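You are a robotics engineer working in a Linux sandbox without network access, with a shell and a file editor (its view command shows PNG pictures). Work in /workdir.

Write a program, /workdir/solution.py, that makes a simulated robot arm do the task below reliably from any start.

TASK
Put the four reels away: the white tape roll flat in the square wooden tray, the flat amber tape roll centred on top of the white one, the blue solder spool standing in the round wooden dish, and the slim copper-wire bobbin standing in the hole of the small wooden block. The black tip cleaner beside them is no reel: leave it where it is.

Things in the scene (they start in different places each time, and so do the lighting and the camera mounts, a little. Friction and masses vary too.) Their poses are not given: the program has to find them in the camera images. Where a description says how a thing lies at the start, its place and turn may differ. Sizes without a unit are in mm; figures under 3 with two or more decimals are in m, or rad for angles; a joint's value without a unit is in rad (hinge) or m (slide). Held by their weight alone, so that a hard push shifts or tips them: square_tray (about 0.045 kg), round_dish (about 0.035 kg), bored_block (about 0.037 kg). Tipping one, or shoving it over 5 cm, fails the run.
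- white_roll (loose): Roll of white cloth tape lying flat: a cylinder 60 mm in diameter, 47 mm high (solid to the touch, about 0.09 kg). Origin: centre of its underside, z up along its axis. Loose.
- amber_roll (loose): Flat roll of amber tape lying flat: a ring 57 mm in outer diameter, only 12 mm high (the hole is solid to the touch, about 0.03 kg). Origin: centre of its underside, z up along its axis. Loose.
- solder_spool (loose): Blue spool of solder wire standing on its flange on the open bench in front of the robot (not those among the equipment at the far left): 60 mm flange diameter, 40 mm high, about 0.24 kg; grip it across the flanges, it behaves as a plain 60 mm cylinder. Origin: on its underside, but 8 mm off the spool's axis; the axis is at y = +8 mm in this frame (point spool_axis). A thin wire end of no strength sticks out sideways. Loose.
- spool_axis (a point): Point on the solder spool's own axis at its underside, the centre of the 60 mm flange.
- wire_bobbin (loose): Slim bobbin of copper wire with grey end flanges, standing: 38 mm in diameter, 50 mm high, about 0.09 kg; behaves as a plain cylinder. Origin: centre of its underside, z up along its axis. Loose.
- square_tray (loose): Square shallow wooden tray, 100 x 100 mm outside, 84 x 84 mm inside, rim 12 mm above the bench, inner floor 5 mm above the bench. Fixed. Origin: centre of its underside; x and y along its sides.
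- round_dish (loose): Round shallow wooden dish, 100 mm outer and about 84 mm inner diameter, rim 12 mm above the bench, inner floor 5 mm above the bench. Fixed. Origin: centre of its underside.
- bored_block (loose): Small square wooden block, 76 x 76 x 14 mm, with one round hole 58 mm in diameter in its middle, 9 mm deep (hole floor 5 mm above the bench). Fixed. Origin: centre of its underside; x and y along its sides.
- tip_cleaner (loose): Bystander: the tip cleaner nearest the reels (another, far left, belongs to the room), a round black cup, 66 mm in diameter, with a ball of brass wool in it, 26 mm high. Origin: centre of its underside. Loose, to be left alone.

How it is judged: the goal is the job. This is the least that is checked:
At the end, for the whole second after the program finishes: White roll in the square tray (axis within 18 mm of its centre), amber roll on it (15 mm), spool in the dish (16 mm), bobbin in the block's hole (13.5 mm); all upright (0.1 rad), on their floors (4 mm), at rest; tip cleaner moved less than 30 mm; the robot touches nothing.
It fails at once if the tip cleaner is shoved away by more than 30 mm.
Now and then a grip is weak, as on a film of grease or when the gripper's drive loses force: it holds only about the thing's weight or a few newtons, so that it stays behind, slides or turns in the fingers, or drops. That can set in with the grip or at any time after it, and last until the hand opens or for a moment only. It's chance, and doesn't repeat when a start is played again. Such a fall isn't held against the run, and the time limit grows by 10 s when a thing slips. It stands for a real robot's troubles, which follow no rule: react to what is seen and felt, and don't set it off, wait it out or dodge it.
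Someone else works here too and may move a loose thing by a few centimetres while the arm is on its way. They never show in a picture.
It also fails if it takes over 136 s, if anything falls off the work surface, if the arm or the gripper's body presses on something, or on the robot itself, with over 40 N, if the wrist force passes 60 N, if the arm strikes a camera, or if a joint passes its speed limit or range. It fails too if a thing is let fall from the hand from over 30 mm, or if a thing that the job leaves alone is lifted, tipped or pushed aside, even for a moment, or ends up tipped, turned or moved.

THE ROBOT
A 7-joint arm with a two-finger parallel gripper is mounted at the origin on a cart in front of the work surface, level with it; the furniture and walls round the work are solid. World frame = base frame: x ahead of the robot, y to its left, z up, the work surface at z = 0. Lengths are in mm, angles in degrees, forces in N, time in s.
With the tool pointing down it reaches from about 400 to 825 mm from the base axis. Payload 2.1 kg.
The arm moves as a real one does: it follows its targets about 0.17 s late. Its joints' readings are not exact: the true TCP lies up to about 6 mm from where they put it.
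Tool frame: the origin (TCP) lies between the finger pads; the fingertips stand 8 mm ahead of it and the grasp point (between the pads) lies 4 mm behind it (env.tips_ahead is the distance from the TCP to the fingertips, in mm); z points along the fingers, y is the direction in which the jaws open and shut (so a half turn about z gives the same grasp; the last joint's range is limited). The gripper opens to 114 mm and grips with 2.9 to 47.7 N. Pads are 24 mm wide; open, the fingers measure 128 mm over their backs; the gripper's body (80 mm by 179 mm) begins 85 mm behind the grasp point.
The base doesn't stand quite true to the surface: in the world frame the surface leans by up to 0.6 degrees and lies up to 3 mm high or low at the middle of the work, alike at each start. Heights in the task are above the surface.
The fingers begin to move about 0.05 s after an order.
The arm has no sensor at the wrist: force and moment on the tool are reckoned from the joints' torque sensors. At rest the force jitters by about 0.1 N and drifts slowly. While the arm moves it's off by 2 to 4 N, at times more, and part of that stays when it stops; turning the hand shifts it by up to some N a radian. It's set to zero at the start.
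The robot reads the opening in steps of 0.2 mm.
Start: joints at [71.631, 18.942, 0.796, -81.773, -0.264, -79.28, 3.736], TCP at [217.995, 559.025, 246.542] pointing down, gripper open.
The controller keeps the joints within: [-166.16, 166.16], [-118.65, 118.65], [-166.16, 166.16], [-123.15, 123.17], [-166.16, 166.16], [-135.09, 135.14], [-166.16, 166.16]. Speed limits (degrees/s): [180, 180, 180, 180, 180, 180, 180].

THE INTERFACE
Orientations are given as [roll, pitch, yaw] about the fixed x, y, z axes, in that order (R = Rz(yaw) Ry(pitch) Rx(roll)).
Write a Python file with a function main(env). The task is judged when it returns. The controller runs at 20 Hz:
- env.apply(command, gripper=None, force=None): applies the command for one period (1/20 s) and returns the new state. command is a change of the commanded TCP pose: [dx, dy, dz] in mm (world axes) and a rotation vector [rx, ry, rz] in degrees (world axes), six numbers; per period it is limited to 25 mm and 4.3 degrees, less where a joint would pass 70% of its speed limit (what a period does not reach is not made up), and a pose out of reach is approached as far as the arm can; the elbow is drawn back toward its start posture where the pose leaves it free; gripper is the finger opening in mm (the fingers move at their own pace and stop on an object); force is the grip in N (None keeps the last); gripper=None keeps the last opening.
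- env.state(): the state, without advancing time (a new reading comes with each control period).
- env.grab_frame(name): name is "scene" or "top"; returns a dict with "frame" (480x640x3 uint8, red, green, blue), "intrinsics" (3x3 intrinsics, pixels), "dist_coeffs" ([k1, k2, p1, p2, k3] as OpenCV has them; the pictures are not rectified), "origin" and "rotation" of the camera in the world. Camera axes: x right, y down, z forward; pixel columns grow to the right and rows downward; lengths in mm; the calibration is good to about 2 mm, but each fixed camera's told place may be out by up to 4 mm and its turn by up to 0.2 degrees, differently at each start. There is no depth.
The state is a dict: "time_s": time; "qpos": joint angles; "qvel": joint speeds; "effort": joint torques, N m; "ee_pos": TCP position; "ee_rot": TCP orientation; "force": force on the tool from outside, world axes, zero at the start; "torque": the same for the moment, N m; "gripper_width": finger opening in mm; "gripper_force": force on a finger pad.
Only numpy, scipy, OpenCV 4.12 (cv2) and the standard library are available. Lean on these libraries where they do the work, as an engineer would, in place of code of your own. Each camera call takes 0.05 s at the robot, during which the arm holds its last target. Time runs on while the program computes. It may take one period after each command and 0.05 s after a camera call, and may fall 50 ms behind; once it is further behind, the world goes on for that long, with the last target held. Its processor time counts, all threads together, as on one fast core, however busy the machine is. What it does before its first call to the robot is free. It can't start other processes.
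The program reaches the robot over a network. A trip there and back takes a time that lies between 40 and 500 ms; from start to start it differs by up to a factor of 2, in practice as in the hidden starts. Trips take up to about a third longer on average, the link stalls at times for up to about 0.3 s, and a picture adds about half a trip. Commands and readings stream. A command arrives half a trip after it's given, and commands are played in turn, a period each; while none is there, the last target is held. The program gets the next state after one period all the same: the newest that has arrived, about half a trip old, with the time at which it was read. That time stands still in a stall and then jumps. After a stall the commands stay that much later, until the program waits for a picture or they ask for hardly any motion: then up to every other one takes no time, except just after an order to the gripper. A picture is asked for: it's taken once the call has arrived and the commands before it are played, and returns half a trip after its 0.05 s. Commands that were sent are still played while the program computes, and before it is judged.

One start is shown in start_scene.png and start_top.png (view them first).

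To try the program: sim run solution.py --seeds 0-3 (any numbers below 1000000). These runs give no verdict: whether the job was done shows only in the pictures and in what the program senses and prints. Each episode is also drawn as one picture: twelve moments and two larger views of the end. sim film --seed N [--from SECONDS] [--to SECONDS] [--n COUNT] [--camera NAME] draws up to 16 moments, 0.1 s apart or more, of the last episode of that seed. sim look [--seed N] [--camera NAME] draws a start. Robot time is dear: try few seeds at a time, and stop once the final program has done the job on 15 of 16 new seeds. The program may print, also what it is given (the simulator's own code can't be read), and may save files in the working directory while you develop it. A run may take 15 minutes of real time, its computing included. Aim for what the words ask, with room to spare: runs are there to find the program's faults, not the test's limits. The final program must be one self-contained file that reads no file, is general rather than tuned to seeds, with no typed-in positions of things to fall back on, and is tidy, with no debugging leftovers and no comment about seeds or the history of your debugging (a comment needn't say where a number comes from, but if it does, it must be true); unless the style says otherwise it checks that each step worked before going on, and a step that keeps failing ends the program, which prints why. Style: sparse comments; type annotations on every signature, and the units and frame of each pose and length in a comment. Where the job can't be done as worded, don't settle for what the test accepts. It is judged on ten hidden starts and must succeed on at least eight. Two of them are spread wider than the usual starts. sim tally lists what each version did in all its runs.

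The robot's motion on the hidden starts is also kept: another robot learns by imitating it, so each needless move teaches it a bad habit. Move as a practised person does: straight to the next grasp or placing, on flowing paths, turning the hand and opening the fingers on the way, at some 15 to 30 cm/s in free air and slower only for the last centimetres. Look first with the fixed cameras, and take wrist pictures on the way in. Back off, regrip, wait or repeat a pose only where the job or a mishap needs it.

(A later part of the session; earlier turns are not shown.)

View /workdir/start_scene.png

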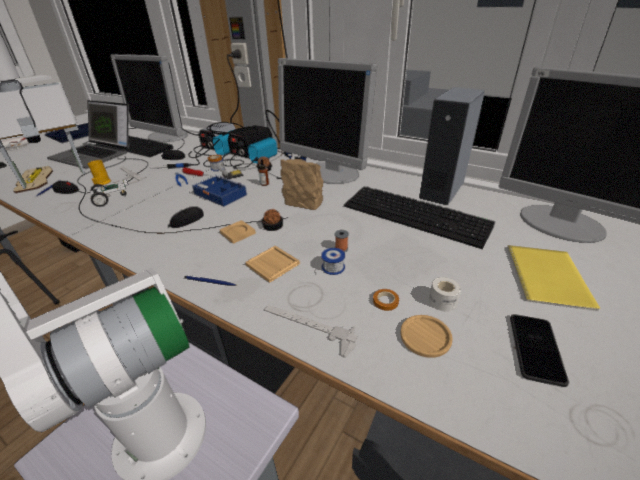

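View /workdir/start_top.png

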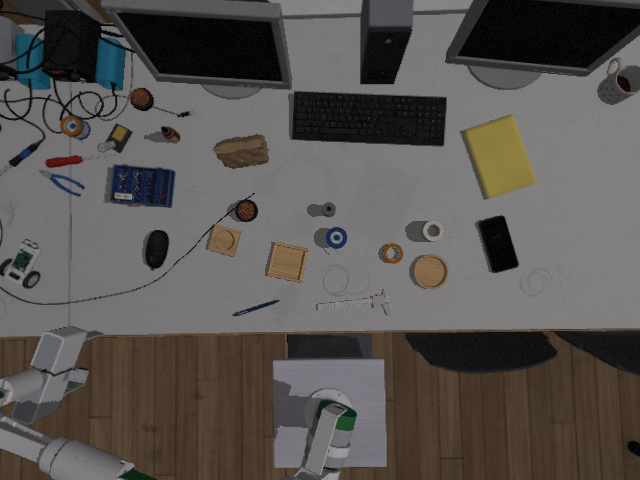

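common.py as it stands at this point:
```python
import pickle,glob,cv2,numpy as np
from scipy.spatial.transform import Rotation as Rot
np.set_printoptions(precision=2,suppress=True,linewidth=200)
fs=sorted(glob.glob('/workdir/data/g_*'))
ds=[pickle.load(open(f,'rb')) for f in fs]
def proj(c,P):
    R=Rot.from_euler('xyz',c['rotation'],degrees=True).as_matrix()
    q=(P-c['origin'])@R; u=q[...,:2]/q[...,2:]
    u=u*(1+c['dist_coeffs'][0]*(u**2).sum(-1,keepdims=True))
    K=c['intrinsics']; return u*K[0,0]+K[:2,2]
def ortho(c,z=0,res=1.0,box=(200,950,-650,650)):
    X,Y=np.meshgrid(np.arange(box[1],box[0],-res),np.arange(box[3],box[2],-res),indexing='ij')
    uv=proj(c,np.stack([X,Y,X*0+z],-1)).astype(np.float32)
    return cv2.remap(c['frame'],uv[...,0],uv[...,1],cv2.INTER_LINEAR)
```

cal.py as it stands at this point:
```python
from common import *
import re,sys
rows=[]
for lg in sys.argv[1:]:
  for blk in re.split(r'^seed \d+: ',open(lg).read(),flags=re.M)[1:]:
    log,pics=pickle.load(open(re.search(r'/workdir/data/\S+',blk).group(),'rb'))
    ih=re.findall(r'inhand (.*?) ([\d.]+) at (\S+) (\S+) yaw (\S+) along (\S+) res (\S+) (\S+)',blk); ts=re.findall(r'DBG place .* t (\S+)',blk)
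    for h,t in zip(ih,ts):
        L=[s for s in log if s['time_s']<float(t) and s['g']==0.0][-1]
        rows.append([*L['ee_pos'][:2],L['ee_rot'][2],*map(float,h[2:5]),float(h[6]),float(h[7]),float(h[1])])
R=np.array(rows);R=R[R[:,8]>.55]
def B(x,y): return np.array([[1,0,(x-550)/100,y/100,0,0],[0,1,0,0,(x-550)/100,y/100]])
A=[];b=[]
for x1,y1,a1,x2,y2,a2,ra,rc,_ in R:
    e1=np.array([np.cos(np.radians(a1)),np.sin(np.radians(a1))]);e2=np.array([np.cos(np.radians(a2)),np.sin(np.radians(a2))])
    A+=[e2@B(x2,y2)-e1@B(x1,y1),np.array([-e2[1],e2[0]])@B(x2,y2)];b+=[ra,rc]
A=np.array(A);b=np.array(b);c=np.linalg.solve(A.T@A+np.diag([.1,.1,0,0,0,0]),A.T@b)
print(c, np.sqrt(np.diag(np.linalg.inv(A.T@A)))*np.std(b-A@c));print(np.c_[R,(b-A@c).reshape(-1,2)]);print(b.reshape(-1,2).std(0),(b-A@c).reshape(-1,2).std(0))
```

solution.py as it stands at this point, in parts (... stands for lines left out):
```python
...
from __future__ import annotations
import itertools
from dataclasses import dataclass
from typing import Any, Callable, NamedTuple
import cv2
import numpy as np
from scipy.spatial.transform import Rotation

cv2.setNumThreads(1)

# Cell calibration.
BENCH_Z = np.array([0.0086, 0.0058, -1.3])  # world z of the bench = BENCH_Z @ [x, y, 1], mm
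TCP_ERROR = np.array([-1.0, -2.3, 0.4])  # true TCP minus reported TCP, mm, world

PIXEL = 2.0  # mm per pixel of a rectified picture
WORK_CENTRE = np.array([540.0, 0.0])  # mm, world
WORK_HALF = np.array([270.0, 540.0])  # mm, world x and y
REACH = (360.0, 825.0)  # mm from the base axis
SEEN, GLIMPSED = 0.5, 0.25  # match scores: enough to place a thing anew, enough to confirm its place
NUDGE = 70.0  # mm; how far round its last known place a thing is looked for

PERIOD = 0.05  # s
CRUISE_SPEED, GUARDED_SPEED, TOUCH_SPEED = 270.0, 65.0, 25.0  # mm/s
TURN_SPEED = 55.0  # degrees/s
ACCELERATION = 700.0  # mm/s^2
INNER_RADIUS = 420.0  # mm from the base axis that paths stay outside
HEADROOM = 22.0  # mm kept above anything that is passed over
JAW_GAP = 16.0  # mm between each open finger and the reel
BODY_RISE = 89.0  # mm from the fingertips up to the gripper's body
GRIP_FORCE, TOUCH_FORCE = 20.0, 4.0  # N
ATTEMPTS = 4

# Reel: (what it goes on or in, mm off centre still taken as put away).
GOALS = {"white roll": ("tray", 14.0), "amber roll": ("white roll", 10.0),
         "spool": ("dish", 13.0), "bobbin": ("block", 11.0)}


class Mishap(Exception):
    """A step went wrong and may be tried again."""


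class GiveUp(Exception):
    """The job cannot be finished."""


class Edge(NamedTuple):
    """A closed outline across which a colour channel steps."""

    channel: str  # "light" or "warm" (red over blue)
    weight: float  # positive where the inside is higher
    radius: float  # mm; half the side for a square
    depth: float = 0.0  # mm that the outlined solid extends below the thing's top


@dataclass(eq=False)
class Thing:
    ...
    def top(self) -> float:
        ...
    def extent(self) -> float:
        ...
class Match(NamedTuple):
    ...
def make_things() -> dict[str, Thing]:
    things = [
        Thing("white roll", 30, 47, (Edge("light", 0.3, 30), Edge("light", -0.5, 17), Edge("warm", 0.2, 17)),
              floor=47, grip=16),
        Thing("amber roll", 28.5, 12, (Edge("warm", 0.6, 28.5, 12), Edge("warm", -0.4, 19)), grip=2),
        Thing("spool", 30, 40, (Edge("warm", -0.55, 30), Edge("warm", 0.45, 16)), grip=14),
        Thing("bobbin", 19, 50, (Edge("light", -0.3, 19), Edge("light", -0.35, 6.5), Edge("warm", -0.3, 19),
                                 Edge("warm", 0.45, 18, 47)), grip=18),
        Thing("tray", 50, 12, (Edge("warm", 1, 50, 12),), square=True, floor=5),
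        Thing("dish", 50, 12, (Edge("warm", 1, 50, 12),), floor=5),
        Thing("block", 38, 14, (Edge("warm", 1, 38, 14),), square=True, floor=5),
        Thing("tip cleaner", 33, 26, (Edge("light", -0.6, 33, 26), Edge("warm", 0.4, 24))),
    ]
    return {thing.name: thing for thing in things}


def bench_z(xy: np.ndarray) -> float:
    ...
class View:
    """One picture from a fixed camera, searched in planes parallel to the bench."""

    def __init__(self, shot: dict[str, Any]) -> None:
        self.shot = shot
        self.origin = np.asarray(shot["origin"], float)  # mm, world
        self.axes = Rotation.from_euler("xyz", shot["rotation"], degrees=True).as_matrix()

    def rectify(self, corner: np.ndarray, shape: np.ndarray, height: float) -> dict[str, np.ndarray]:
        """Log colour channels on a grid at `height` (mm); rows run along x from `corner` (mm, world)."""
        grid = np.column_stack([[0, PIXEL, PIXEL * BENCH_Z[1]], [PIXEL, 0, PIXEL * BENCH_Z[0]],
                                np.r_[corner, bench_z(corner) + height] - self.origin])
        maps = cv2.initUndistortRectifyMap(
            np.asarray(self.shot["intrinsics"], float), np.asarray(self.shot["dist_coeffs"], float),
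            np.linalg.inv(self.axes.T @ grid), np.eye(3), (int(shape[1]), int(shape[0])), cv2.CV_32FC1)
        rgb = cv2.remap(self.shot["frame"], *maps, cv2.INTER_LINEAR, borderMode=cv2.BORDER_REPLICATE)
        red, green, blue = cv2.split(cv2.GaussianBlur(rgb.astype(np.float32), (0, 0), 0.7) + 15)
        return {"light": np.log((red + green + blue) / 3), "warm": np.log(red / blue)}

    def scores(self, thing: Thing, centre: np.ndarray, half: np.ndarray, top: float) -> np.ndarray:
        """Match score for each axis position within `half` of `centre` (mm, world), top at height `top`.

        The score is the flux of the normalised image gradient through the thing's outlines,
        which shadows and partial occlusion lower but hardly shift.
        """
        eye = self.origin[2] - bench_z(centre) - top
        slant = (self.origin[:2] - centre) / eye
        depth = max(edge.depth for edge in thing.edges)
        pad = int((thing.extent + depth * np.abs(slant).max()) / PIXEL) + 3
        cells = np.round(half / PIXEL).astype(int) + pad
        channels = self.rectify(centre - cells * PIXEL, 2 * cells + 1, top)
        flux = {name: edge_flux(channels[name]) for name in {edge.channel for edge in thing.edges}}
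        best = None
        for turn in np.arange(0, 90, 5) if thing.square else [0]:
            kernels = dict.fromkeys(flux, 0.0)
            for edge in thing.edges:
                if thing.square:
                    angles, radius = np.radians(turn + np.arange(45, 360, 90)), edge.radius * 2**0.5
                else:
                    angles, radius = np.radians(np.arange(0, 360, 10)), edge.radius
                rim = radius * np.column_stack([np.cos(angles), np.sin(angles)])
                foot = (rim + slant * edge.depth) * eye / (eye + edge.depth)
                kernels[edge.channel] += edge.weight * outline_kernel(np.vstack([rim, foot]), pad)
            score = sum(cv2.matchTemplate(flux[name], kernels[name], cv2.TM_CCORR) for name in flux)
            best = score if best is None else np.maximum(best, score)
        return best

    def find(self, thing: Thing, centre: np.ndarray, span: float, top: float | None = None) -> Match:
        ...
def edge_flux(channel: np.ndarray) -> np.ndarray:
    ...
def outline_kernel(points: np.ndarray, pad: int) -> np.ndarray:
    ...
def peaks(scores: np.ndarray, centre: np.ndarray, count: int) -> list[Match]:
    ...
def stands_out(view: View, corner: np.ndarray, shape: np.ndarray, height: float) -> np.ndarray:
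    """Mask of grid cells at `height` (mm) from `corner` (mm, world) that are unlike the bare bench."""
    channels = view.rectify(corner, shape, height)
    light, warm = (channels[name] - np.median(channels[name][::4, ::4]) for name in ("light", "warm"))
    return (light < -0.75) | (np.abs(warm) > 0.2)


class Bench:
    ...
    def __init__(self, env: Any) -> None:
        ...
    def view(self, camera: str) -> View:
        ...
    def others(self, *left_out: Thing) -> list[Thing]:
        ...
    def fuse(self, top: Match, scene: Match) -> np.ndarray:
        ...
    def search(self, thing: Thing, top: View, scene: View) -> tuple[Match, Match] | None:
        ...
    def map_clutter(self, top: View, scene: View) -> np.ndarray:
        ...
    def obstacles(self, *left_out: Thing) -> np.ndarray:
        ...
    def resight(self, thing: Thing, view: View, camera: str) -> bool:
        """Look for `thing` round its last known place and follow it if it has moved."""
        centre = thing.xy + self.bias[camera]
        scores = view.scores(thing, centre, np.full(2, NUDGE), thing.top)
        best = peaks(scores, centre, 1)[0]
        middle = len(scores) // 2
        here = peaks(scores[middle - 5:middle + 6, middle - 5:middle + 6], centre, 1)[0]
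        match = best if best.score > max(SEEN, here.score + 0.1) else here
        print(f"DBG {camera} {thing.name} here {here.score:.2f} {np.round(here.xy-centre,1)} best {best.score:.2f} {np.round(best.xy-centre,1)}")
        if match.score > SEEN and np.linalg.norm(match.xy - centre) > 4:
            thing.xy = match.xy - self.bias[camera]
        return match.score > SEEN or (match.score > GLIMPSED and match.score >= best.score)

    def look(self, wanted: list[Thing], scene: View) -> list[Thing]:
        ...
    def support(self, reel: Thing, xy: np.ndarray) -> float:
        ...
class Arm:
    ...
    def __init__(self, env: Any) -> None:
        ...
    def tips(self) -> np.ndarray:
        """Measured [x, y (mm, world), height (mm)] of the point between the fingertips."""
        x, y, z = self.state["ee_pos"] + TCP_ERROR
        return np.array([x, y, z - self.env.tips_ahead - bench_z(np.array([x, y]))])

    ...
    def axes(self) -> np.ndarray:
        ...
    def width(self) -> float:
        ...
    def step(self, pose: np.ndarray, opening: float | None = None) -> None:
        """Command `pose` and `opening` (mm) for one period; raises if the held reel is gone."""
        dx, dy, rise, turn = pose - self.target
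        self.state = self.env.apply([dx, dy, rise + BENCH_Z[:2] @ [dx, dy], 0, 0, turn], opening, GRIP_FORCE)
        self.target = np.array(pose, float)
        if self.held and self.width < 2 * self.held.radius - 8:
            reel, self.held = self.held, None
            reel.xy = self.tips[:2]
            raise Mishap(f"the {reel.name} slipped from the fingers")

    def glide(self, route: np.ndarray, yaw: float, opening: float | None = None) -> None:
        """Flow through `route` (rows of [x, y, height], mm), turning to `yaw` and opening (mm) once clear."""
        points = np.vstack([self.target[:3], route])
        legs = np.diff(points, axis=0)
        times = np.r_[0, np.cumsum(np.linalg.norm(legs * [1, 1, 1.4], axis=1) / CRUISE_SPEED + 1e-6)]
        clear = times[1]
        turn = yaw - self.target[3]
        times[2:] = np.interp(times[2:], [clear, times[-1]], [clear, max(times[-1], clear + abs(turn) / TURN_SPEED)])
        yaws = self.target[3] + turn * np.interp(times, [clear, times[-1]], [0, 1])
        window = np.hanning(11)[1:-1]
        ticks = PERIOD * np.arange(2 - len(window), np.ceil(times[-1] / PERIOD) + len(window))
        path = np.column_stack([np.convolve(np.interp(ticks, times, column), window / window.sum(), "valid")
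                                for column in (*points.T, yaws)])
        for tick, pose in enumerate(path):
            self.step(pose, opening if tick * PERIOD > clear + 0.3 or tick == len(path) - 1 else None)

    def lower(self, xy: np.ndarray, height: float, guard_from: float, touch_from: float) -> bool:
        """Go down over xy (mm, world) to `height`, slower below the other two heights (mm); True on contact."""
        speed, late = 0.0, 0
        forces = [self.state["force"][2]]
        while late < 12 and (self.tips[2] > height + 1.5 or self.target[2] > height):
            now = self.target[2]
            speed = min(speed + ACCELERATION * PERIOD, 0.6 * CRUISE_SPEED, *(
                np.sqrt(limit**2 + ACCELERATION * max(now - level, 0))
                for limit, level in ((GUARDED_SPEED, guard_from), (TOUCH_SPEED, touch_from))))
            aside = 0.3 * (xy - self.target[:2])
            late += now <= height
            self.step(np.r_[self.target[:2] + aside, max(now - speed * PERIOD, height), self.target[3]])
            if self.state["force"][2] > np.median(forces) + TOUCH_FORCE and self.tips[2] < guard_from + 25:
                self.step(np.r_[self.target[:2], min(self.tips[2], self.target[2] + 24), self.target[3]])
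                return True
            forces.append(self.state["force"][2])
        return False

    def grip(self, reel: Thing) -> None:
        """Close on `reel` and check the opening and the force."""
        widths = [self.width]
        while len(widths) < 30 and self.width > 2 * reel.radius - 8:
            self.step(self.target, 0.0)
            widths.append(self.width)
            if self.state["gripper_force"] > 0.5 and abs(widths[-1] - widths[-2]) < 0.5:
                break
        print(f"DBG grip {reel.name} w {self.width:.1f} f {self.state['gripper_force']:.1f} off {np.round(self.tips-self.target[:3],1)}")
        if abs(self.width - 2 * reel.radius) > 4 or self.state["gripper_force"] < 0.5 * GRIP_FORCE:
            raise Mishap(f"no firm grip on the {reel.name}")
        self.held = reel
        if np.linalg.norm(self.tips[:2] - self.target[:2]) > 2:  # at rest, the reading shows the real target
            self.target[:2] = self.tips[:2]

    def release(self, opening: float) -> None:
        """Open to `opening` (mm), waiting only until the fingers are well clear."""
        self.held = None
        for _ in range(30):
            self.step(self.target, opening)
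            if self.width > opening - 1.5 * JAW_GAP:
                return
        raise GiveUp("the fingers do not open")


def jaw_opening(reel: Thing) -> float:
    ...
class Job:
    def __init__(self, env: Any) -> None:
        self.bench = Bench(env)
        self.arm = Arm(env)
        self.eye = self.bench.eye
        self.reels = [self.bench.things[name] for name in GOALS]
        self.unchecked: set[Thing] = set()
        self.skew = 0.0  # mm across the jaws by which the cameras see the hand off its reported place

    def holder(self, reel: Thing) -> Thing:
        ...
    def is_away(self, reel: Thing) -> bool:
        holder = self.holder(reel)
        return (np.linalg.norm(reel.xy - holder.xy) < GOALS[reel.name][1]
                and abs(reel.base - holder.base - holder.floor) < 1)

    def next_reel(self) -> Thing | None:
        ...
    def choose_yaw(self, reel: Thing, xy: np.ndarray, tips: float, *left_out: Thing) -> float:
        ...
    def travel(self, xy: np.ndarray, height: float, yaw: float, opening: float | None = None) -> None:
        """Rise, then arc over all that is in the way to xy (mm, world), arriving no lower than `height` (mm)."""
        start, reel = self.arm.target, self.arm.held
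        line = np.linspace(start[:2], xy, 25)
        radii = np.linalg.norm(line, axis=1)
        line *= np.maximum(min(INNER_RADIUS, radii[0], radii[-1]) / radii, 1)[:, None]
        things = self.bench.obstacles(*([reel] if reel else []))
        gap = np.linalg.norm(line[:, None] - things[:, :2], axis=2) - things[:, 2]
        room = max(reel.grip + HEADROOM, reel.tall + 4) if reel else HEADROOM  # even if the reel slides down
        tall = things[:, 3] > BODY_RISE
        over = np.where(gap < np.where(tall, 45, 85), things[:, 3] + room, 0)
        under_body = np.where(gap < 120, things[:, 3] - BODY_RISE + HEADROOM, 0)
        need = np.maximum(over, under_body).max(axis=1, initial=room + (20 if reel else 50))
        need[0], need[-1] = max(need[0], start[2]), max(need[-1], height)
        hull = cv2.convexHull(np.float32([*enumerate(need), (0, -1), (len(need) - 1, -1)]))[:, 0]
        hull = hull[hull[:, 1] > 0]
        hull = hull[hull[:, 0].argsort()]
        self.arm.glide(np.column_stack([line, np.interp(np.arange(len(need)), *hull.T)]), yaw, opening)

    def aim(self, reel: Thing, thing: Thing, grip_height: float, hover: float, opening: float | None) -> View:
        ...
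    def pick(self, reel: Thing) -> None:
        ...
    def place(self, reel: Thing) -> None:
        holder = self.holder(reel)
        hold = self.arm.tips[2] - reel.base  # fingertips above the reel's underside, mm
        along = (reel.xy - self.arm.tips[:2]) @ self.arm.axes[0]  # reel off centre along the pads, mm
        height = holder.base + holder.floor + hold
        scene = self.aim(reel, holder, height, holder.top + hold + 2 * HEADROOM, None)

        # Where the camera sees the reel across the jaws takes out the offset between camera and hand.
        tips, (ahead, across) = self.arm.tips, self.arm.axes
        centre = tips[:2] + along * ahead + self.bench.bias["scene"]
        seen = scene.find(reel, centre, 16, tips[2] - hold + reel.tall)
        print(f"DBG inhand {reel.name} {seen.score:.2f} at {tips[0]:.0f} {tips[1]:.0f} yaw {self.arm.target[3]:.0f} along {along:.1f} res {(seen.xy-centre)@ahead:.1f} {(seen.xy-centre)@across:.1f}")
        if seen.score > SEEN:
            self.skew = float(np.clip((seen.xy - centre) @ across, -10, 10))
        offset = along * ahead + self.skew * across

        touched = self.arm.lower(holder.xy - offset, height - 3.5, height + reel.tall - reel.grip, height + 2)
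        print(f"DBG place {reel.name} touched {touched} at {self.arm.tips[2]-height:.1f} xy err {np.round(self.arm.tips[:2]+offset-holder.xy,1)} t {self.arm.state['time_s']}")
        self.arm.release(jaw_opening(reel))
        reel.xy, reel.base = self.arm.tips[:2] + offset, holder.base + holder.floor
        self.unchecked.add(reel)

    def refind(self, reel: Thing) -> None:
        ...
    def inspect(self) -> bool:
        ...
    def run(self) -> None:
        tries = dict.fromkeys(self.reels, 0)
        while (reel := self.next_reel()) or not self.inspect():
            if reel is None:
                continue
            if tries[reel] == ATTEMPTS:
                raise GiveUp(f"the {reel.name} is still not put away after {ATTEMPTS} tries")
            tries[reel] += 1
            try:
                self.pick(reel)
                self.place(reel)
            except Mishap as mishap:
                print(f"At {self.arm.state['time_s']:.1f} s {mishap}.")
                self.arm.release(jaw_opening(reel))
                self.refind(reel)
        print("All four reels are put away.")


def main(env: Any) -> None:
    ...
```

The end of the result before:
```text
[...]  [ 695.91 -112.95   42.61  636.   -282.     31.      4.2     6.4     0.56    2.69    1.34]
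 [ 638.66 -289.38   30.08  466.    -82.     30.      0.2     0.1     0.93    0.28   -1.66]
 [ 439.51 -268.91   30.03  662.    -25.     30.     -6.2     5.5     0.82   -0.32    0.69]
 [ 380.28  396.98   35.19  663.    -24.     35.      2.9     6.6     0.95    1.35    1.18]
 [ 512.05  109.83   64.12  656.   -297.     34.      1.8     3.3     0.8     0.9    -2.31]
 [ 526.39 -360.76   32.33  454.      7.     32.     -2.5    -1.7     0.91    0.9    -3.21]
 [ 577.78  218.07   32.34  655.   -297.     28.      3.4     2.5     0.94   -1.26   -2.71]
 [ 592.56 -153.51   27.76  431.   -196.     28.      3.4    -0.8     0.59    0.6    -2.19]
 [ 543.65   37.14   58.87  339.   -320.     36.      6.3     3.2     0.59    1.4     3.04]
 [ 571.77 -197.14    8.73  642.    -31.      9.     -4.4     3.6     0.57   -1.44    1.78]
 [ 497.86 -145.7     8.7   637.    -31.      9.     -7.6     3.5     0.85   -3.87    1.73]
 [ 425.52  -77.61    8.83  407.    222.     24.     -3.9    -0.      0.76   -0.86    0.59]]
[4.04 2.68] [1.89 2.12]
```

```bash
cd /workdir; cat > calrun.py <<'E'
import sys,types,numpy as np
m=types.ModuleType('sol'); sys.modules['sol']=m
exec(compile(open('/workdir/solution.py').read().replace('print(f"DBG','(f"DBG'),'solution.py','exec'),m.__dict__)
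def main(env):
    j=m.Job(env); r=j.bench.things['spool']; j.pick(r); a=j.arm; hold=a.tips[2]
    for x,y,yaw in [(560,-330,40),(690,-120,-20),(560,0,70),(560,0,-25),(380,-300,10),(440,0,30),(620,200,40),(400,340,90),(400,340,15)]:
        a.glide(np.array([[*a.target[:2],85],[x,y,85]]),yaw)
        for i in range(6): a.step(a.target)
        v=j.bench.view('scene'); a.state=env.state(); t=a.tips
        s=v.find(r,t[:2],24,t[2]-hold+40)
        print('CAL',*a.state['ee_pos'][:2],yaw,*(s.xy-j.bench.bias['scene']-a.state['ee_pos'][:2]),s.score)
E
sim run calrun.py --seeds 8-10 > cal.log; python3 - <<'E'
from common import *
import re
for blk in re.split(r'^seed \d+: ran',open('cal.log').read(),flags=re.M)[1:]:
    R=np.array([list(map(float,l.split()[1:])) for l in blk.splitlines() if 'CAL' in l]); print(blk[:200]); print(R)
    if len(R)<9: continue
    A=[];b=[]
    for x,y,a,dx,dy,s in R:
        c,s=np.cos(np.radians(a)),np.sin(np.radians(a));A+=[[1,0,(x-550)/100,y/100,0,0,c,-s],[0,1,0,0,(x-550)/100,y/100,s,c]];b+=[dx,dy]
    c=np.linalg.lstsq(A,b,rcond=None)[0];print(c,np.std(b-np.array(A)@c))
E
```

```text
 (26.21 s, 0.21 s of it while the program computed)
  peaks (forces smoothed over 0.04 s; joint_speed as a share of its limit): {'wrist_N': 3.66, 'joint_speed': 0.42}; upsets: ['white_roll was moved 1
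[[ 563.75 -327.71   40.     -1.26   -1.93    0.77]
 [ 692.97 -119.38  -20.     -2.6     8.18    0.76]
 [ 563.02    0.27   70.      0.54   -1.98    0.68]
 [ 562.38    0.64  -25.     -4.81    7.13    0.58]
 [ 382.85 -298.96   10.     -3.4     0.37    0.9 ]
 [ 442.57    0.14   30.     -4.54    0.03    0.81]
 [ 622.69  200.66   40.     -6.95    0.12    0.74]
 [ 402.46  339.43   90.     -1.7    -3.69    0.73]
 [ 402.65  340.41   15.     -9.39    1.08    0.68]
 [ 562.27 -324.26   40.     -1.13   -2.11    0.85]]
[ 1.96  4.16  0.37 -0.97  0.97  0.29 -7.61 -0.02] 0.6206835041649211
 (26.02 s, 0.15 s of it while the program computed)
  peaks (forces smoothed over 0.04 s; joint_speed as a share of its limit): {'wrist_N': 3.2, 'joint_speed': 0.41}
  printed:
    CAL 561.07630457597
[[ 561.08 -326.62   40.     -2.56   -2.04    0.83]
 [ 691.12 -117.64  -20.     -2.75   10.12    0.79]
 [ 561.69    2.34   70.      1.24   -1.28    0.74]
 [ 560.7     2.48  -25.     -4.33   10.51    0.63]
 [ 381.14 -297.12   10.     -5.14    1.84    0.92]
 [ 440.91    2.05   30.     -4.63    2.22    0.85]
 [ 621.    202.57   40.     -5.08    3.06    0.76]
 [ 400.81  341.32   90.      1.52    0.47    0.73]
 [ 400.98  342.26   15.     -8.02    6.41    0.7 ]]
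[ 3.66  6.94  0.61 -0.47  0.52  0.89 -9.16  0.04] 0.5019555354440184
```

```bash
cd /workdir; grep -v CAL cal.log; cat > cal.py <<'E'
from common import *
import re,sys
def B(x,y): return np.array([[1,0,(x-550)/100,y/100,0,0],[0,1,0,0,(x-550)/100,y/100]])
def ax(a): a=np.radians(a); return np.array([np.cos(a),np.sin(a)]),np.array([-np.sin(a),np.cos(a)])
N=400;A=[];b=[];k=6;tag=[]
def row(v,ex):
    r=np.zeros(N);r[:6]=v
    for i,x in ex.items(): r[i]=x
    return r
for blk in re.split(r'^seed \d+: ran',open('cal.log').read(),flags=re.M)[1:]:
    for l in blk.splitlines():
        if 'CAL' in l:
            x,y,a,dx,dy,s=map(float,l.split()[1:]);e,f=ax(a)
            for i in(0,1): A.append(row(B(x,y)[i],{k+i:1,k+2:e[i]}));b.append((dx,dy)[i]);tag.append(0)
    A+=[row(0,{k:.6}),row(0,{k+1:.6})];b+=[0,0];tag+=[1,1];k+=3
used={'run1.log':np.array([-1,-2.3,0,0,0,0])}
exec(open('used.py').read())
for lg,c0 in used.items():
  for blk in re.split(r'^seed \d+: ran',open(lg).read(),flags=re.M)[1:]:
    log,pics=pickle.load(open(re.search(r'/workdir/data/\S+',blk).group(),'rb'))
    ih=re.findall(r'inhand (.*?) ([\d.]+) at (\S+) (\S+) yaw (\S+) along (\S+) res (\S+) (\S+)',blk); ts=re.findall(r'DBG place .* t (\S+)',blk)
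    for h,t in zip(ih,ts):
        if float(h[1])<.55: continue
        L=[s for s in log if s['time_s']<float(t) and s['g']==0.0][-1]
        e1,_=ax(L['ee_rot'][2]);e2,f2=ax(float(h[4]));B1,B2=B(*L['ee_pos'][:2]),B(float(h[2]),float(h[3]))
        v=e2@B2-e1@B1;A.append(row(v,{k:(e2-e1)[0],k+1:(e2-e1)[1]})*.6);b.append((float(h[6])+v@c0)*.6)
        v=f2@B2;A.append(row(v,{k:f2[0],k+1:f2[1]}));b.append(float(h[7])+v@c0);tag+=[2,3]
    A+=[row(0,{k:.6}),row(0,{k+1:.6})];b+=[0,0];tag+=[1,1];k+=2
A=np.array(A)[:,:k];b=np.array(b);c=np.linalg.lstsq(A,b,rcond=None)[0];r=b-A@c;tag=np.array(tag)
print(c[:6],np.sqrt(np.diag(np.linalg.pinv(A.T@A)))[:6]*r.std(),[r[tag==i].std().round(2) for i in range(4)])
E
touch used.py; python3 cal.py
```

```text
seed 8: ran (26.21 s, 0.21 s of it while the program computed)
  peaks (forces smoothed over 0.04 s; joint_speed as a share of its limit): {'wrist_N': 3.66, 'joint_speed': 0.42}; upsets: ['white_roll was moved 16 mm at 3.2 s']
  printed:
seed 9: stopped at 9.42 s: the program stopped with an error, or used up its computing time (9.42 s, 0.12 s of it while the program computed)
  peaks (forces smoothed over 0.04 s; joint_speed as a share of its limit): {'wrist_N': 3.79, 'joint_speed': 0.42}; upsets: ['white_roll was moved 22 mm at 3.7 s']
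  printed:
    Traceback (most recent call last):
      File "/workdir/calrun.py", line 8, in main
        for i in range(6): a.step(a.target)
                           ~~~~~~^^^^^^^^^^
      File "solution.py", line 337, in step
        raise Mishap(f"the {reel.name} slipped from the fingers")
    sol.Mishap: the spool slipped from the fingers
seed 10: ran (26.02 s, 0.15 s of it while the program computed)
  peaks (forces smoothed over 0.04 s; joint_speed as a share of its limit): {'wrist_N': 3.2, 'joint_speed': 0.41}
  printed:
seed 8 drawn, picture: /workdir/pics/film_29_8.png
seed 9 drawn, picture: /workdir/pics/film_29_9.png
seed 10 drawn, picture: /workdir/pics/film_29_10.png
3 run
[ 0.43  2.7  -0.55 -0.86  0.72  0.05] [1.49 1.19 0.28 0.12 0.26 0.13] [np.float64(1.42), np.float64(1.15), np.float64(1.71), np.float64(1.96)]
```

```bash
cd /workdir; cat > ups.py <<'E'
from common import *
import re,sys
for lg in sys.argv[1:]:
  for blk in re.split(r'^seed (?=\d+: )',open(lg).read(),flags=re.M)[1:]:
    for n,d,t in re.findall(r'(\w+) was moved (\d+) mm at ([\d.]+)',blk):
        log,pics=pickle.load(open(re.search(r'/workdir/data/\S+',blk).group(),'rb'))
        s=min(log,key=lambda s:abs(s['time_s']-float(t))); th=pics[2][3]
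        w=th[[k for k in th if any(a in k for a in n.split('_') if a!='roll')][0]][0]
        print(blk[:4],n,d,t,s['ee_pos'],w,np.linalg.norm(s['ee_pos'][:2]-w).round(),np.linalg.norm(s['ee_pos']-[*w,25]).round(),[round(p[1]['time_s'],1) for p in pics[2:5]])
E
python3 ups.py run1.log
cat > t2.py <<'E'
from common import *
import solution as S, sys
from solution import Edge,Thing,View,peaks
# labelled local views: white and bobbin wherever their place is known
cases={'white roll':[],'bobbin':[]}
for f in sorted(glob.glob('data/r_*')):
    log,pics=pickle.load(open(f,'rb'))
    for i,(n,s,c,th,b) in enumerate(pics[:-1]):
        if th is None or n!='scene': continue
        nx=pics[i+1][3]
        for k in cases:
            if s['gripper_force']>1 and abs(s['gripper_width']-{'bobbin':37.5,'white roll':58.3}[k])<.35: continue
            if k=='white roll' and th['amber roll'][1]>0: continue
            if th[k][1]==0 and nx[k][1]>0: continue
            xy=nx[k][0] if nx[k][1]==th[k][1] else th[k][0]
            cases[k].append((View(c),xy+b[n],th[k][1],np.linalg.norm(s['ee_pos'][:2]-xy)<60))
def ev(t):
    R=[]
    for v,xy,base,under in cases[t.name]:
        sc=v.scores(t,xy,np.full(2,70.),base+t.tall);m=35
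        h=peaks(sc[m-6:m+7,m-6:m+7],xy,1)[0];cv2.circle(sc,(m,m),9,-1,-1)
        R.append((h.score,sc.max(),np.linalg.norm(h.xy-xy),under,base>0))
    R=np.array(R)
    for u in(0,1):
      for p in(0,1):
        r=R[(R[:,3]==u)&(R[:,4]==p)]
        if len(r): print(f'  under {u} placed {p} n {len(r)} true',np.percentile(r[:,0],[0,15,50]),'false',np.percentile(r[:,1],[50,100]),'margin',np.percentile(r[:,0]-r[:,1],[0,15,50]),'err',np.percentile(r[:,2],[50,100]))
E
cat > t3.py <<'E'
from t2 import *
import inspect
src=inspect.getsource(S)
src=src.replace('"warm": np.log(red / blue)}','"warm": np.log(red / blue),"red":np.log(red/green),"light2":2.5*np.log((red + green + blue) / 3),"warm2":4*np.log(red/blue),"yel":4*np.log((red+green)/blue),"cop":2*np.log(red*blue/green**2)}')
import types; M=types.ModuleType('M'); sys.modules['M']=M; exec(src,M.__dict__)
for k in cases: cases[k]=[(M.View(c[0].shot),*c[1:]) for c in cases[k]]
E_=Edge
for e in [S.make_things()['white roll'].edges,(E_('light2',-.5,17),E_('warm2',.5,17)),(E_('yel',1,17),),(E_('light2',-1,17),),(E_('light2',-.4,17),E_('yel',.45,17),E_('light2',.15,30)),(E_('light2',-.4,17),E_('yel',.45,17),E_('light2',.25,30),E_('light2',-.15,30,47)),(E_('light2',-.5,16),E_('yel',.5,16)),(E_('light2',-.5,18),E_('yel',.5,18))]:
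    print(e); ev(Thing('white roll',30,47,e))
for e in [S.make_things()['bobbin'].edges,(E_('light',-.2,19),E_('light',-.35,6.5),E_('red',-.4,19),E_('red',.7,18,47)),(E_('light',-.15,19),E_('light2',-.35,6.5),E_('cop',-.4,19),E_('cop',.8,18,47)),(E_('light',-.2,19,47),E_('light2',-.35,6.5),E_('red',-.4,19),E_('red',.7,18,47))]:
    print(e); ev(Thing('bobbin',19,50,e))
E
python3 t3.py | sed 's/Edge(channel=//g;s/weight=//g;s/radius=//g;s/depth=//g'
```

```text
2: r white_roll 19 3.5 [547.61  -6.11 118.69] [ 630.72 -151.84] 168.0 192.0 [4.3, 5.0, 9.3]
3: r white_roll 25 3.3 [422.92 -32.39 140.42] [ 658.77 -186.01] 281.0 304.0 [4.6, 8.2, 9.1]
('light', 0.3, 30, 0.0), 'light', -0.5, 17, 0.0), 'warm', 0.2, 17, 0.0))
  under 0 placed 0 n 22 true [0.16 0.26 0.74] false [0.34 0.75] margin [-0.5  -0.08  0.42] err [ 1.76 18.38]
  under 0 placed 1 n 18 true [0.39 0.68 0.7 ] false [0.32 0.45] margin [0.02 0.36 0.38] err [3.24 3.8 ]
  under 1 placed 0 n 9 true [0.32 0.34 0.45] false [0.29 0.38] margin [0.04 0.06 0.12] err [1.14 2.25]
  under 1 placed 1 n 8 true [0.19 0.27 0.37] false [0.4  0.46] margin [-0.27 -0.19  0.  ] err [ 5.08 13.43]
('light2', -0.5, 17, 0.0), 'warm2', 0.5, 17, 0.0))
  under 0 placed 0 n 22 true [0.16 0.46 0.96] false [0.53 0.96] margin [-0.5  -0.16  0.42] err [ 1.88 18.38]
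  under 0 placed 1 n 18 true [0.39 0.93 0.95] false [0.59 0.68] margin [-0.18  0.3   0.36] err [3.21 4.25]
  under 1 placed 0 n 9 true [0.89 0.89 0.91] false [0.41 0.63] margin [0.31 0.39 0.5 ] err [1.54 3.11]
  under 1 placed 1 n 8 true [0.62 0.66 0.89] false [0.72 0.82] margin [-0.15 -0.05  0.13] err [ 3.13 14.43]
('yel', 1, 17, 0.0),)
  under 0 placed 0 n 22 true [0.11 0.58 0.9 ] false [0.48 0.9 ] margin [-0.33 -0.26  0.42] err [ 1.89 18.38]
  under 0 placed 1 n 18 true [0.16 0.84 0.88] false [0.75 0.81] margin [-0.53  0.05  0.12] err [ 3.13 13.71]
  under 1 placed 0 n 9 true [0.87 0.9  0.91] false [0.37 0.76] margin [0.15 0.33 0.57] err [1.39 2.86]
  under 1 placed 1 n 8 true [0.63 0.66 0.88] false [0.77 0.9 ] margin [-0.12 -0.06  0.03] err [ 2.92 18.38]
('light2', -1, 17, 0.0),)
  under 0 placed 0 n 22 true [0.32 0.39 0.99] false [0.76 0.99] margin [-0.66 -0.25  0.23] err [ 2.07 18.38]
  under 0 placed 1 n 18 true [0.75 0.99 0.99] false [0.63 0.83] margin [-0.06  0.29  0.36] err [3.37 4.37]
  under 1 placed 0 n 9 true [0.83 0.85 0.92] false [0.68 0.75] margin [0.1  0.15 0.24] err [1.76 3.24]
  under 1 placed 1 n 8 true [0.6  0.65 0.84] false [0.73 0.84] margin [-0.21 -0.19  0.14] err [ 3.46 13.86]
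('light2', -0.4, 17, 0.0), 'yel', 0.45, 17, 0.0), 'light2', 0.15, 30, 0.0))
  under 0 placed 0 n 22 true [0.13 0.4  0.89] false [0.43 0.9 ] margin [-0.5  -0.1   0.46] err [ 1.89 18.38]
  under 0 placed 1 n 18 true [0.33 0.84 0.85] false [0.51 0.54] margin [-0.2   0.33  0.36] err [3.05 3.73]
  under 1 placed 0 n 9 true [0.68 0.7  0.73] false [0.32 0.53] margin [0.24 0.29 0.4 ] err [1.08 2.53]
  under 1 placed 1 n 8 true [0.45 0.51 0.63] false [0.58 0.64] margin [-0.19 -0.08  0.13] err [ 3.16 11.52]
('light2', -0.4, 17, 0.0), 'yel', 0.45, 17, 0.0), 'light2', 0.25, 30, 0.0), 'light2', -0.15, 30, 47))
  under 0 placed 0 n 22 true [0.12 0.42 1.  ] false [0.44 1.01] margin [-0.59 -0.1   0.56] err [ 1.74 18.38]
  under 0 placed 1 n 18 true [0.41 0.94 0.96] false [0.5  0.54] margin [-0.11  0.44  0.47] err [2.69 3.72]
  under 1 placed 0 n 9 true [0.7  0.73 0.82] false [0.33 0.53] margin [0.25 0.35 0.41] err [0.96 2.89]
  under 1 placed 1 n 8 true [0.44 0.47 0.66] false [0.58 0.68] margin [-0.24 -0.13  0.15] err [ 3.14 10.39]
('light2', -0.5, 16, 0.0), 'yel', 0.5, 16, 0.0))
  under 0 placed 0 n 22 true [0.12 0.48 0.95] false [0.53 0.95] margin [-0.49 -0.17  0.41] err [ 2.08 18.38]
  under 0 placed 1 n 18 true [0.43 0.92 0.94] false [0.58 0.69] margin [-0.17  0.29  0.35] err [3.15 4.52]
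  under 1 placed 0 n 9 true [0.85 0.86 0.9 ] false [0.43 0.66] margin [0.27 0.38 0.47] err [1.45 3.67]
  under 1 placed 1 n 8 true [0.63 0.69 0.84] false [0.72 0.82] margin [-0.15 -0.05  0.11] err [ 3.17 15.  ]
('light2', -0.5, 18, 0.0), 'yel', 0.5, 18, 0.0))
  under 0 placed 0 n 22 true [0.15 0.41 0.93] false [0.49 0.92] margin [-0.52 -0.09  0.42] err [ 1.86 18.38]
  under 0 placed 1 n 18 true [0.35 0.89 0.91] false [0.57 0.62] margin [-0.16  0.29  0.33] err [3.17 3.48]
  under 1 placed 0 n 9 true [0.86 0.87 0.9 ] false [0.4  0.56] margin [0.34 0.4  0.49] err [1.15 2.5 ]
  under 1 placed 1 n 8 true [0.56 0.65 0.86] false [0.69 0.78] margin [-0.18  0.02  0.11] err [2.95 9.1 ]
('light', -0.3, 19, 0.0), 'light', -0.35, 6.5, 0.0), 'warm', -0.3, 19, 0.0), 'warm', 0.45, 18, 47))
  under 0 placed 0 n 23 true [0.03 0.48 0.64] false [0.32 0.45] margin [-0.19  0.18  0.3 ] err [ 0.26 13.14]
  under 0 placed 1 n 47 true [0.06 0.28 0.39] false [0.4  0.46] margin [-0.21 -0.15 -0.02] err [ 2.73 13.17]
  under 1 placed 0 n 8 true [0.53 0.62 0.78] false [0.37 0.47] margin [0.2  0.26 0.41] err [0.46 1.11]
  under 1 placed 1 n 2 true [0.48 0.49 0.52] false [0.34 0.35] margin [0.13 0.14 0.18] err [2.   2.03]
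('light', -0.2, 19, 0.0), 'light', -0.35, 6.5, 0.0), 'red', -0.4, 19, 0.0), 'red', 0.7, 18, 47))
  under 0 placed 0 n 23 true [0.03 0.57 0.73] false [0.29 0.38] margin [-0.19  0.28  0.41] err [ 0.28 13.17]
  under 0 placed 1 n 47 true [0.05 0.43 0.53] false [0.37 0.45] margin [-0.21  0.06  0.15] err [ 3.59 12.5 ]
  under 1 placed 0 n 8 true [0.63 0.73 0.81] false [0.33 0.41] margin [0.33 0.35 0.48] err [0.42 0.89]
  under 1 placed 1 n 2 true [0.56 0.57 0.59] false [0.34 0.36] margin [0.2  0.21 0.25] err [2.15 2.3 ]
('light', -0.15, 19, 0.0), 'light2', -0.35, 6.5, 0.0), 'cop', -0.4, 19, 0.0), 'cop', 0.8, 18, 47))
  under 0 placed 0 n 23 true [0.09 0.65 0.81] false [0.36 0.49] margin [-0.22  0.26  0.45] err [0.4  6.18]
  under 0 placed 1 n 47 true [0.1  0.73 0.85] false [0.37 0.54] margin [-0.19  0.25  0.5 ] err [ 1.62 17.03]
  under 1 placed 0 n 8 true [0.74 0.78 0.86] false [0.35 0.4 ] margin [0.36 0.41 0.5 ] err [0.7  1.09]
  under 1 placed 1 n 2 true [0.86 0.87 0.88] false [0.31 0.32] margin [0.54 0.55 0.57] err [1.85 2.14]
('light', -0.2, 19, 47), 'light2', -0.35, 6.5, 0.0), 'red', -0.4, 19, 0.0), 'red', 0.7, 18, 47))
  under 0 placed 0 n 23 true [0.08 0.77 0.87] false [0.34 0.41] margin [-0.17  0.41  0.5 ] err [ 0.4 13.1]
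  under 0 placed 1 n 47 true [0.09 0.57 0.64] false [0.41 0.47] margin [-0.17  0.18  0.27] err [ 3.77 16.81]
  under 1 placed 0 n 8 true [0.8  0.83 0.89] false [0.36 0.44] margin [0.43 0.45 0.56] err [0.51 0.87]
  under 1 placed 1 n 2 true [0.63 0.64 0.66] false [0.41 0.43] margin [0.19 0.21 0.25] err [2.11 2.14]
```

```bash
cd /workdir; python3 - <<'E'
s=open('solution.py').read()
def rep(a,b):
    global s
    assert s.count(a)==1,a
    s=s.replace(a,b)
rep('''TCP_ERROR = np.array([-1.0, -2.3, 0.4])  # true TCP minus reported TCP, mm, world
''','''BASE_TWIST = Rotation.from_euler("z", 0.45, degrees=True).as_matrix()  # true TCP = BASE_TWIST @ reported
TCP_SHIFT = np.array([0.8, -1.0, 0.4])  # ... + TCP_SHIFT, mm, world
''')
rep('x, y, z = self.state["ee_pos"] + TCP_ERROR','x, y, z = BASE_TWIST @ self.state["ee_pos"] + TCP_SHIFT')
rep('''        self.state = self.env.apply([dx, dy, rise + BENCH_Z[:2] @ [dx, dy], 0, 0, turn], opening, GRIP_FORCE)
''','''        shift = BASE_TWIST.T @ [dx, dy, rise + BENCH_Z[:2] @ [dx, dy]]
        self.state = self.env.apply([*shift, 0, 0, turn], opening, GRIP_FORCE)
''')
rep('''    channel: str  # "light" or "warm" (red over blue)''','''    channel: str  # a key of CHANNELS''')
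rep('''class Mishap(''','''# Log colour channels of (red, green, blue), scaled up where the steps that matter are faint.
CHANNELS: dict[str, Callable[..., np.ndarray]] = {
    "light": lambda r, g, b: 2.5 * np.log(r + g + b),
    "warm": lambda r, g, b: np.log(r / b),
    "yellow": lambda r, g, b: 4 * np.log((r + g) / b),
    "copper": lambda r, g, b: 2 * np.log(r * b / (g * g)),
}


class Mishap(''')
rep('''"bobbin": ("block", 11.0)}

''','''"bobbin": ("block", 11.0)}
''')
i=s.index('        Thing("white roll"');j=s.index('        Thing("amber roll"')
s=s[:i]+'''        Thing("white roll", 30, 47, (Edge("light", -0.4, 17.5), Edge("yellow", 0.45, 17.5), Edge("light", 0.25, 30),
                                     Edge("light", -0.15, 30, 47)), floor=47, grip=16),
'''+s[j:]
i=s.index('        Thing("bobbin"');j=s.index('        Thing("tray"')
s=s[:i]+'''        Thing("bobbin", 19, 50, (Edge("light", -0.15, 19, 47), Edge("light", -0.35, 6.5), Edge("copper", -0.4, 19),
                                 Edge("copper", 0.75, 18, 47)), grip=18),
'''+s[j:]
rep('''height: float) -> dict[str, np.ndarray]:
        """Log colour channels on a grid''','''height: float) -> tuple[np.ndarray, ...]:
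        """Red, green and blue on a grid''')
rep('''        red, green, blue = cv2.split(cv2.GaussianBlur(rgb.astype(np.float32), (0, 0), 0.7) + 15)
        return {"light": np.log((red + green + blue) / 3), "warm": np.log(red / blue)}
''','''        return cv2.split(cv2.GaussianBlur(rgb.astype(np.float32), (0, 0), 0.7) + 15)
''')
rep('channels = self.rectify(centre - cells','colours = self.rectify(centre - cells')
rep('edge_flux(channels[name])','edge_flux(CHANNELS[name](*colours))')
rep('''    channels = view.rectify(corner, shape, height)
    light, warm = (channels[name] - np.median(channels[name][::4, ::4]) for name in ("light", "warm"))
    return (light < -0.75) | (np.abs(warm) > 0.2)''','''    colours = view.rectify(corner, shape, height)
    light, warm = CHANNELS["light"](*colours), CHANNELS["warm"](*colours)
    return (light < np.median(light[::4, ::4]) - 1.9) | (np.abs(warm - np.median(warm[::4, ::4])) > 0.2)''')
rep("np.full(2, NUDGE), thing.top)","np.full(2, NUDGE / 3 if thing.base else NUDGE), thing.top)")
rep("JAW_GAP = 16.0","JAW_GAP = 20.0")
rep("opening - 1.5 * JAW_GAP","opening - 1.6 * JAW_GAP")
rep("window = np.hanning(11)[1:-1]","window = np.sin(np.linspace(0, np.pi, 10))[1:-1]")
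rep("        speed, late = 0.0, 0\n","        speed, late = TOUCH_SPEED, 0\n")
rep('''            forces.append(self.state["force"][2])
        return False
''','''            forces.append(self.state["force"][2])
        if late < 12:  # with no sideways motion left, the reading shows where the controller's target really is
            self.target[:2] = self.tips[:2]
        return False
''')
i=s.index('        widths = [self.width]');j=s.index('        print(f"DBG grip')
s=s[:i]+'''        for _ in range(40):
            before = self.state
            self.step(self.target, 0.0)
            still = self.state["time_s"] > before["time_s"] + PERIOD / 2 and before["gripper_width"] - self.width < 0.5
            if (still and self.state["gripper_force"] > 1) or self.width < 2 * reel.radius - 8:
                break
'''+s[j:]
rep('''        if np.linalg.norm(self.tips[:2] - self.target[:2]) > 2:  # at rest, the reading shows the real target
            self.target[:2] = self.tips[:2]
''','')
rep('''        need[0], need[-1] = max(need[0], start[2]), max(need[-1], height)
''','''        arrival = max(need[-1] - dip, height)
        need[0], need[-1] = max(need[0], start[2]), arrival + dip
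''')
rep('''        self.arm.glide(np.column_stack([line, np.interp(np.arange(len(need)), *hull.T)]), yaw, opening)
''','''        arc = np.column_stack([line, np.interp(np.arange(len(need)), *hull.T)])
        self.arm.glide(np.vstack([arc, [*xy, arrival]]), yaw, opening)
''')
rep('''        start, reel = self.arm.target, self.arm.held
''','''        start, reel = self.arm.target, self.arm.held
        dip = min(15.0, np.linalg.norm(xy - start[:2]) / 5)  # mm by which the path curves down at its end
''')
rep("holder.top + hold + 2 * HEADROOM, None)","holder.top + hold + (44 if holder.grip else 30), None)")
rep('''        return (np.linalg.norm(reel.xy - holder.xy) < GOALS[reel.name][1]
                and abs(''','''        return (reel in self.placed and np.linalg.norm(reel.xy - holder.xy) < GOALS[reel.name][1]
                and abs(''')
rep("        self.unchecked: set","        self.placed: set[Thing] = set()\n        self.unchecked: set")
rep("        self.unchecked.add(reel)\n","        self.placed.add(reel)\n        self.unchecked.add(reel)\n")
rep("            tries[reel] += 1\n","            tries[reel] += 1\n            self.placed.discard(reel)\n")
open('solution.py','w').write(s)
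E
cat > t1.py <<'E'
from common import *
import solution as S, time
class Env:
    def __init__(s,d): s.d=d
    def grab_frame(s,n): return s.d[n]
old=S.Bench.search
def search(self,t,a,b):
    r=old(self,t,a,b); xy=t.xy; t.xy=r[0].xy
    fake=S.Thing('x',30,1,(),xy=r[0].xy); self.things['x']=fake; S.SEEN=.1; base=t.base; f=old(self,t,a,b); t.base=base; S.SEEN=.5; del self.things['x']; t.xy=xy
    print('%s %.2f %.2f (%.2f)|'%(t.name[:3],r[0].score,r[1].score,f[0].score+f[1].score if f else 0),end=' '); return r
S.Bench.search=search
for d in ds:
    b=S.Bench(Env(d)); c=b.clutter[b.clutter[:,3]>100]; print(len(c),c[:,:2].min(0),c[:,:2].max(0))
E
python3 t1.py
```

```text
amb 0.99 0.96 (0.57)| spo 0.98 0.96 (0.64)| tra 0.92 0.85 (0.97)| dis 0.95 0.84 (1.19)| blo 0.95 0.90 (1.00)| tip 0.95 0.76 (0.99)| whi 0.90 1.03 (0.80)| bob 0.85 0.93 (0.66)| 211 [614. 172.] [822. 564.]
amb 0.99 0.88 (0.56)| spo 0.98 0.90 (0.60)| tra 0.91 0.81 (0.00)| dis 0.90 0.68 (1.22)| blo 0.93 0.87 (1.01)| tip 0.96 0.74 (0.94)| whi 0.90 1.04 (0.91)| bob 0.88 0.89 (0.79)| 204 [718. 172.] [830. 572.]
amb 0.98 0.92 (0.55)| spo 0.97 0.96 (0.66)| tra 0.90 0.76 (0.94)| dis 0.94 0.81 (1.16)| blo 0.90 0.85 (1.08)| tip 0.96 0.78 (0.93)| whi 0.89 1.00 (1.02)| bob 0.55 0.88 (0.65)| 211 [614. 172.] [822. 572.]
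amb 0.99 0.96 (0.69)| spo 0.97 0.97 (0.67)| tra 0.92 0.82 (0.75)| dis 0.95 0.83 (1.17)| blo 0.92 0.85 (1.03)| tip 0.96 0.78 (0.84)| whi 0.89 1.02 (0.76)| bob 0.89 0.89 (0.60)| 208 [614. 164.] [822. 572.]
amb 0.99 0.98 (0.65)| spo 0.95 0.95 (0.62)| tra 0.93 0.86 (0.00)| dis 0.96 0.87 (1.18)| blo 0.94 0.90 (1.07)| tip 0.91 0.67 (0.99)| whi 0.92 0.99 (0.70)| bob 0.76 0.87 (0.67)| 206 [718. 172.] [830. 572.]
amb 0.99 0.88 (0.54)| spo 0.98 0.94 (0.67)| tra 0.91 0.86 (1.28)| dis 0.89 0.78 (1.17)| blo 0.91 0.88 (1.05)| tip 0.95 0.76 (1.04)| whi 0.78 0.97 (0.81)| bob 0.91 0.77 (0.72)| 204 [710. 172.] [822. 572.]
amb 0.98 0.91 (0.50)| spo 0.95 0.94 (0.63)| tra 0.83 0.84 (0.00)| dis 0.91 0.84 (1.13)| blo 0.87 0.90 (0.97)| tip 0.93 0.78 (0.96)| whi 0.67 0.98 (0.73)| bob 0.68 0.88 (0.89)| 179 [710. 172.] [822. 468.]
amb 0.99 0.93 (0.66)| spo 0.98 0.94 (0.59)| tra 0.90 0.79 (0.74)| dis 0.94 0.77 (1.26)| blo 0.93 0.90 (1.05)| tip 0.94 0.75 (0.86)| whi 0.88 1.04 (0.54)| bob 0.42 0.77 (0.88)| 203 [718. 172.] [830. 572.]
amb 0.99 0.92 (0.52)| spo 0.98 0.93 (0.59)| tra 0.89 0.79 (0.93)| dis 0.91 0.84 (1.08)| blo 0.93 0.89 (1.03)| tip 0.94 0.75 (1.05)| whi 0.87 0.99 (0.75)| 
Traceback (most recent call last):
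  File "/workdir/t1.py", line 13, in <module>
    b=S.Bench(Env(d)); c=b.clutter[b.clutter[:,3]>100]; print(len(c),c[:,:2].min(0),c[:,:2].max(0))
  File "/workdir/solution.py", line 222, in __init__
    pair = self.search(thing, top, scene)
  File "/workdir/t1.py", line 8, in search
    r=old(self,t,a,b); xy=t.xy; t.xy=r[0].xy
                                     ~^^^
TypeError: 'NoneType' object is not subscriptable
```

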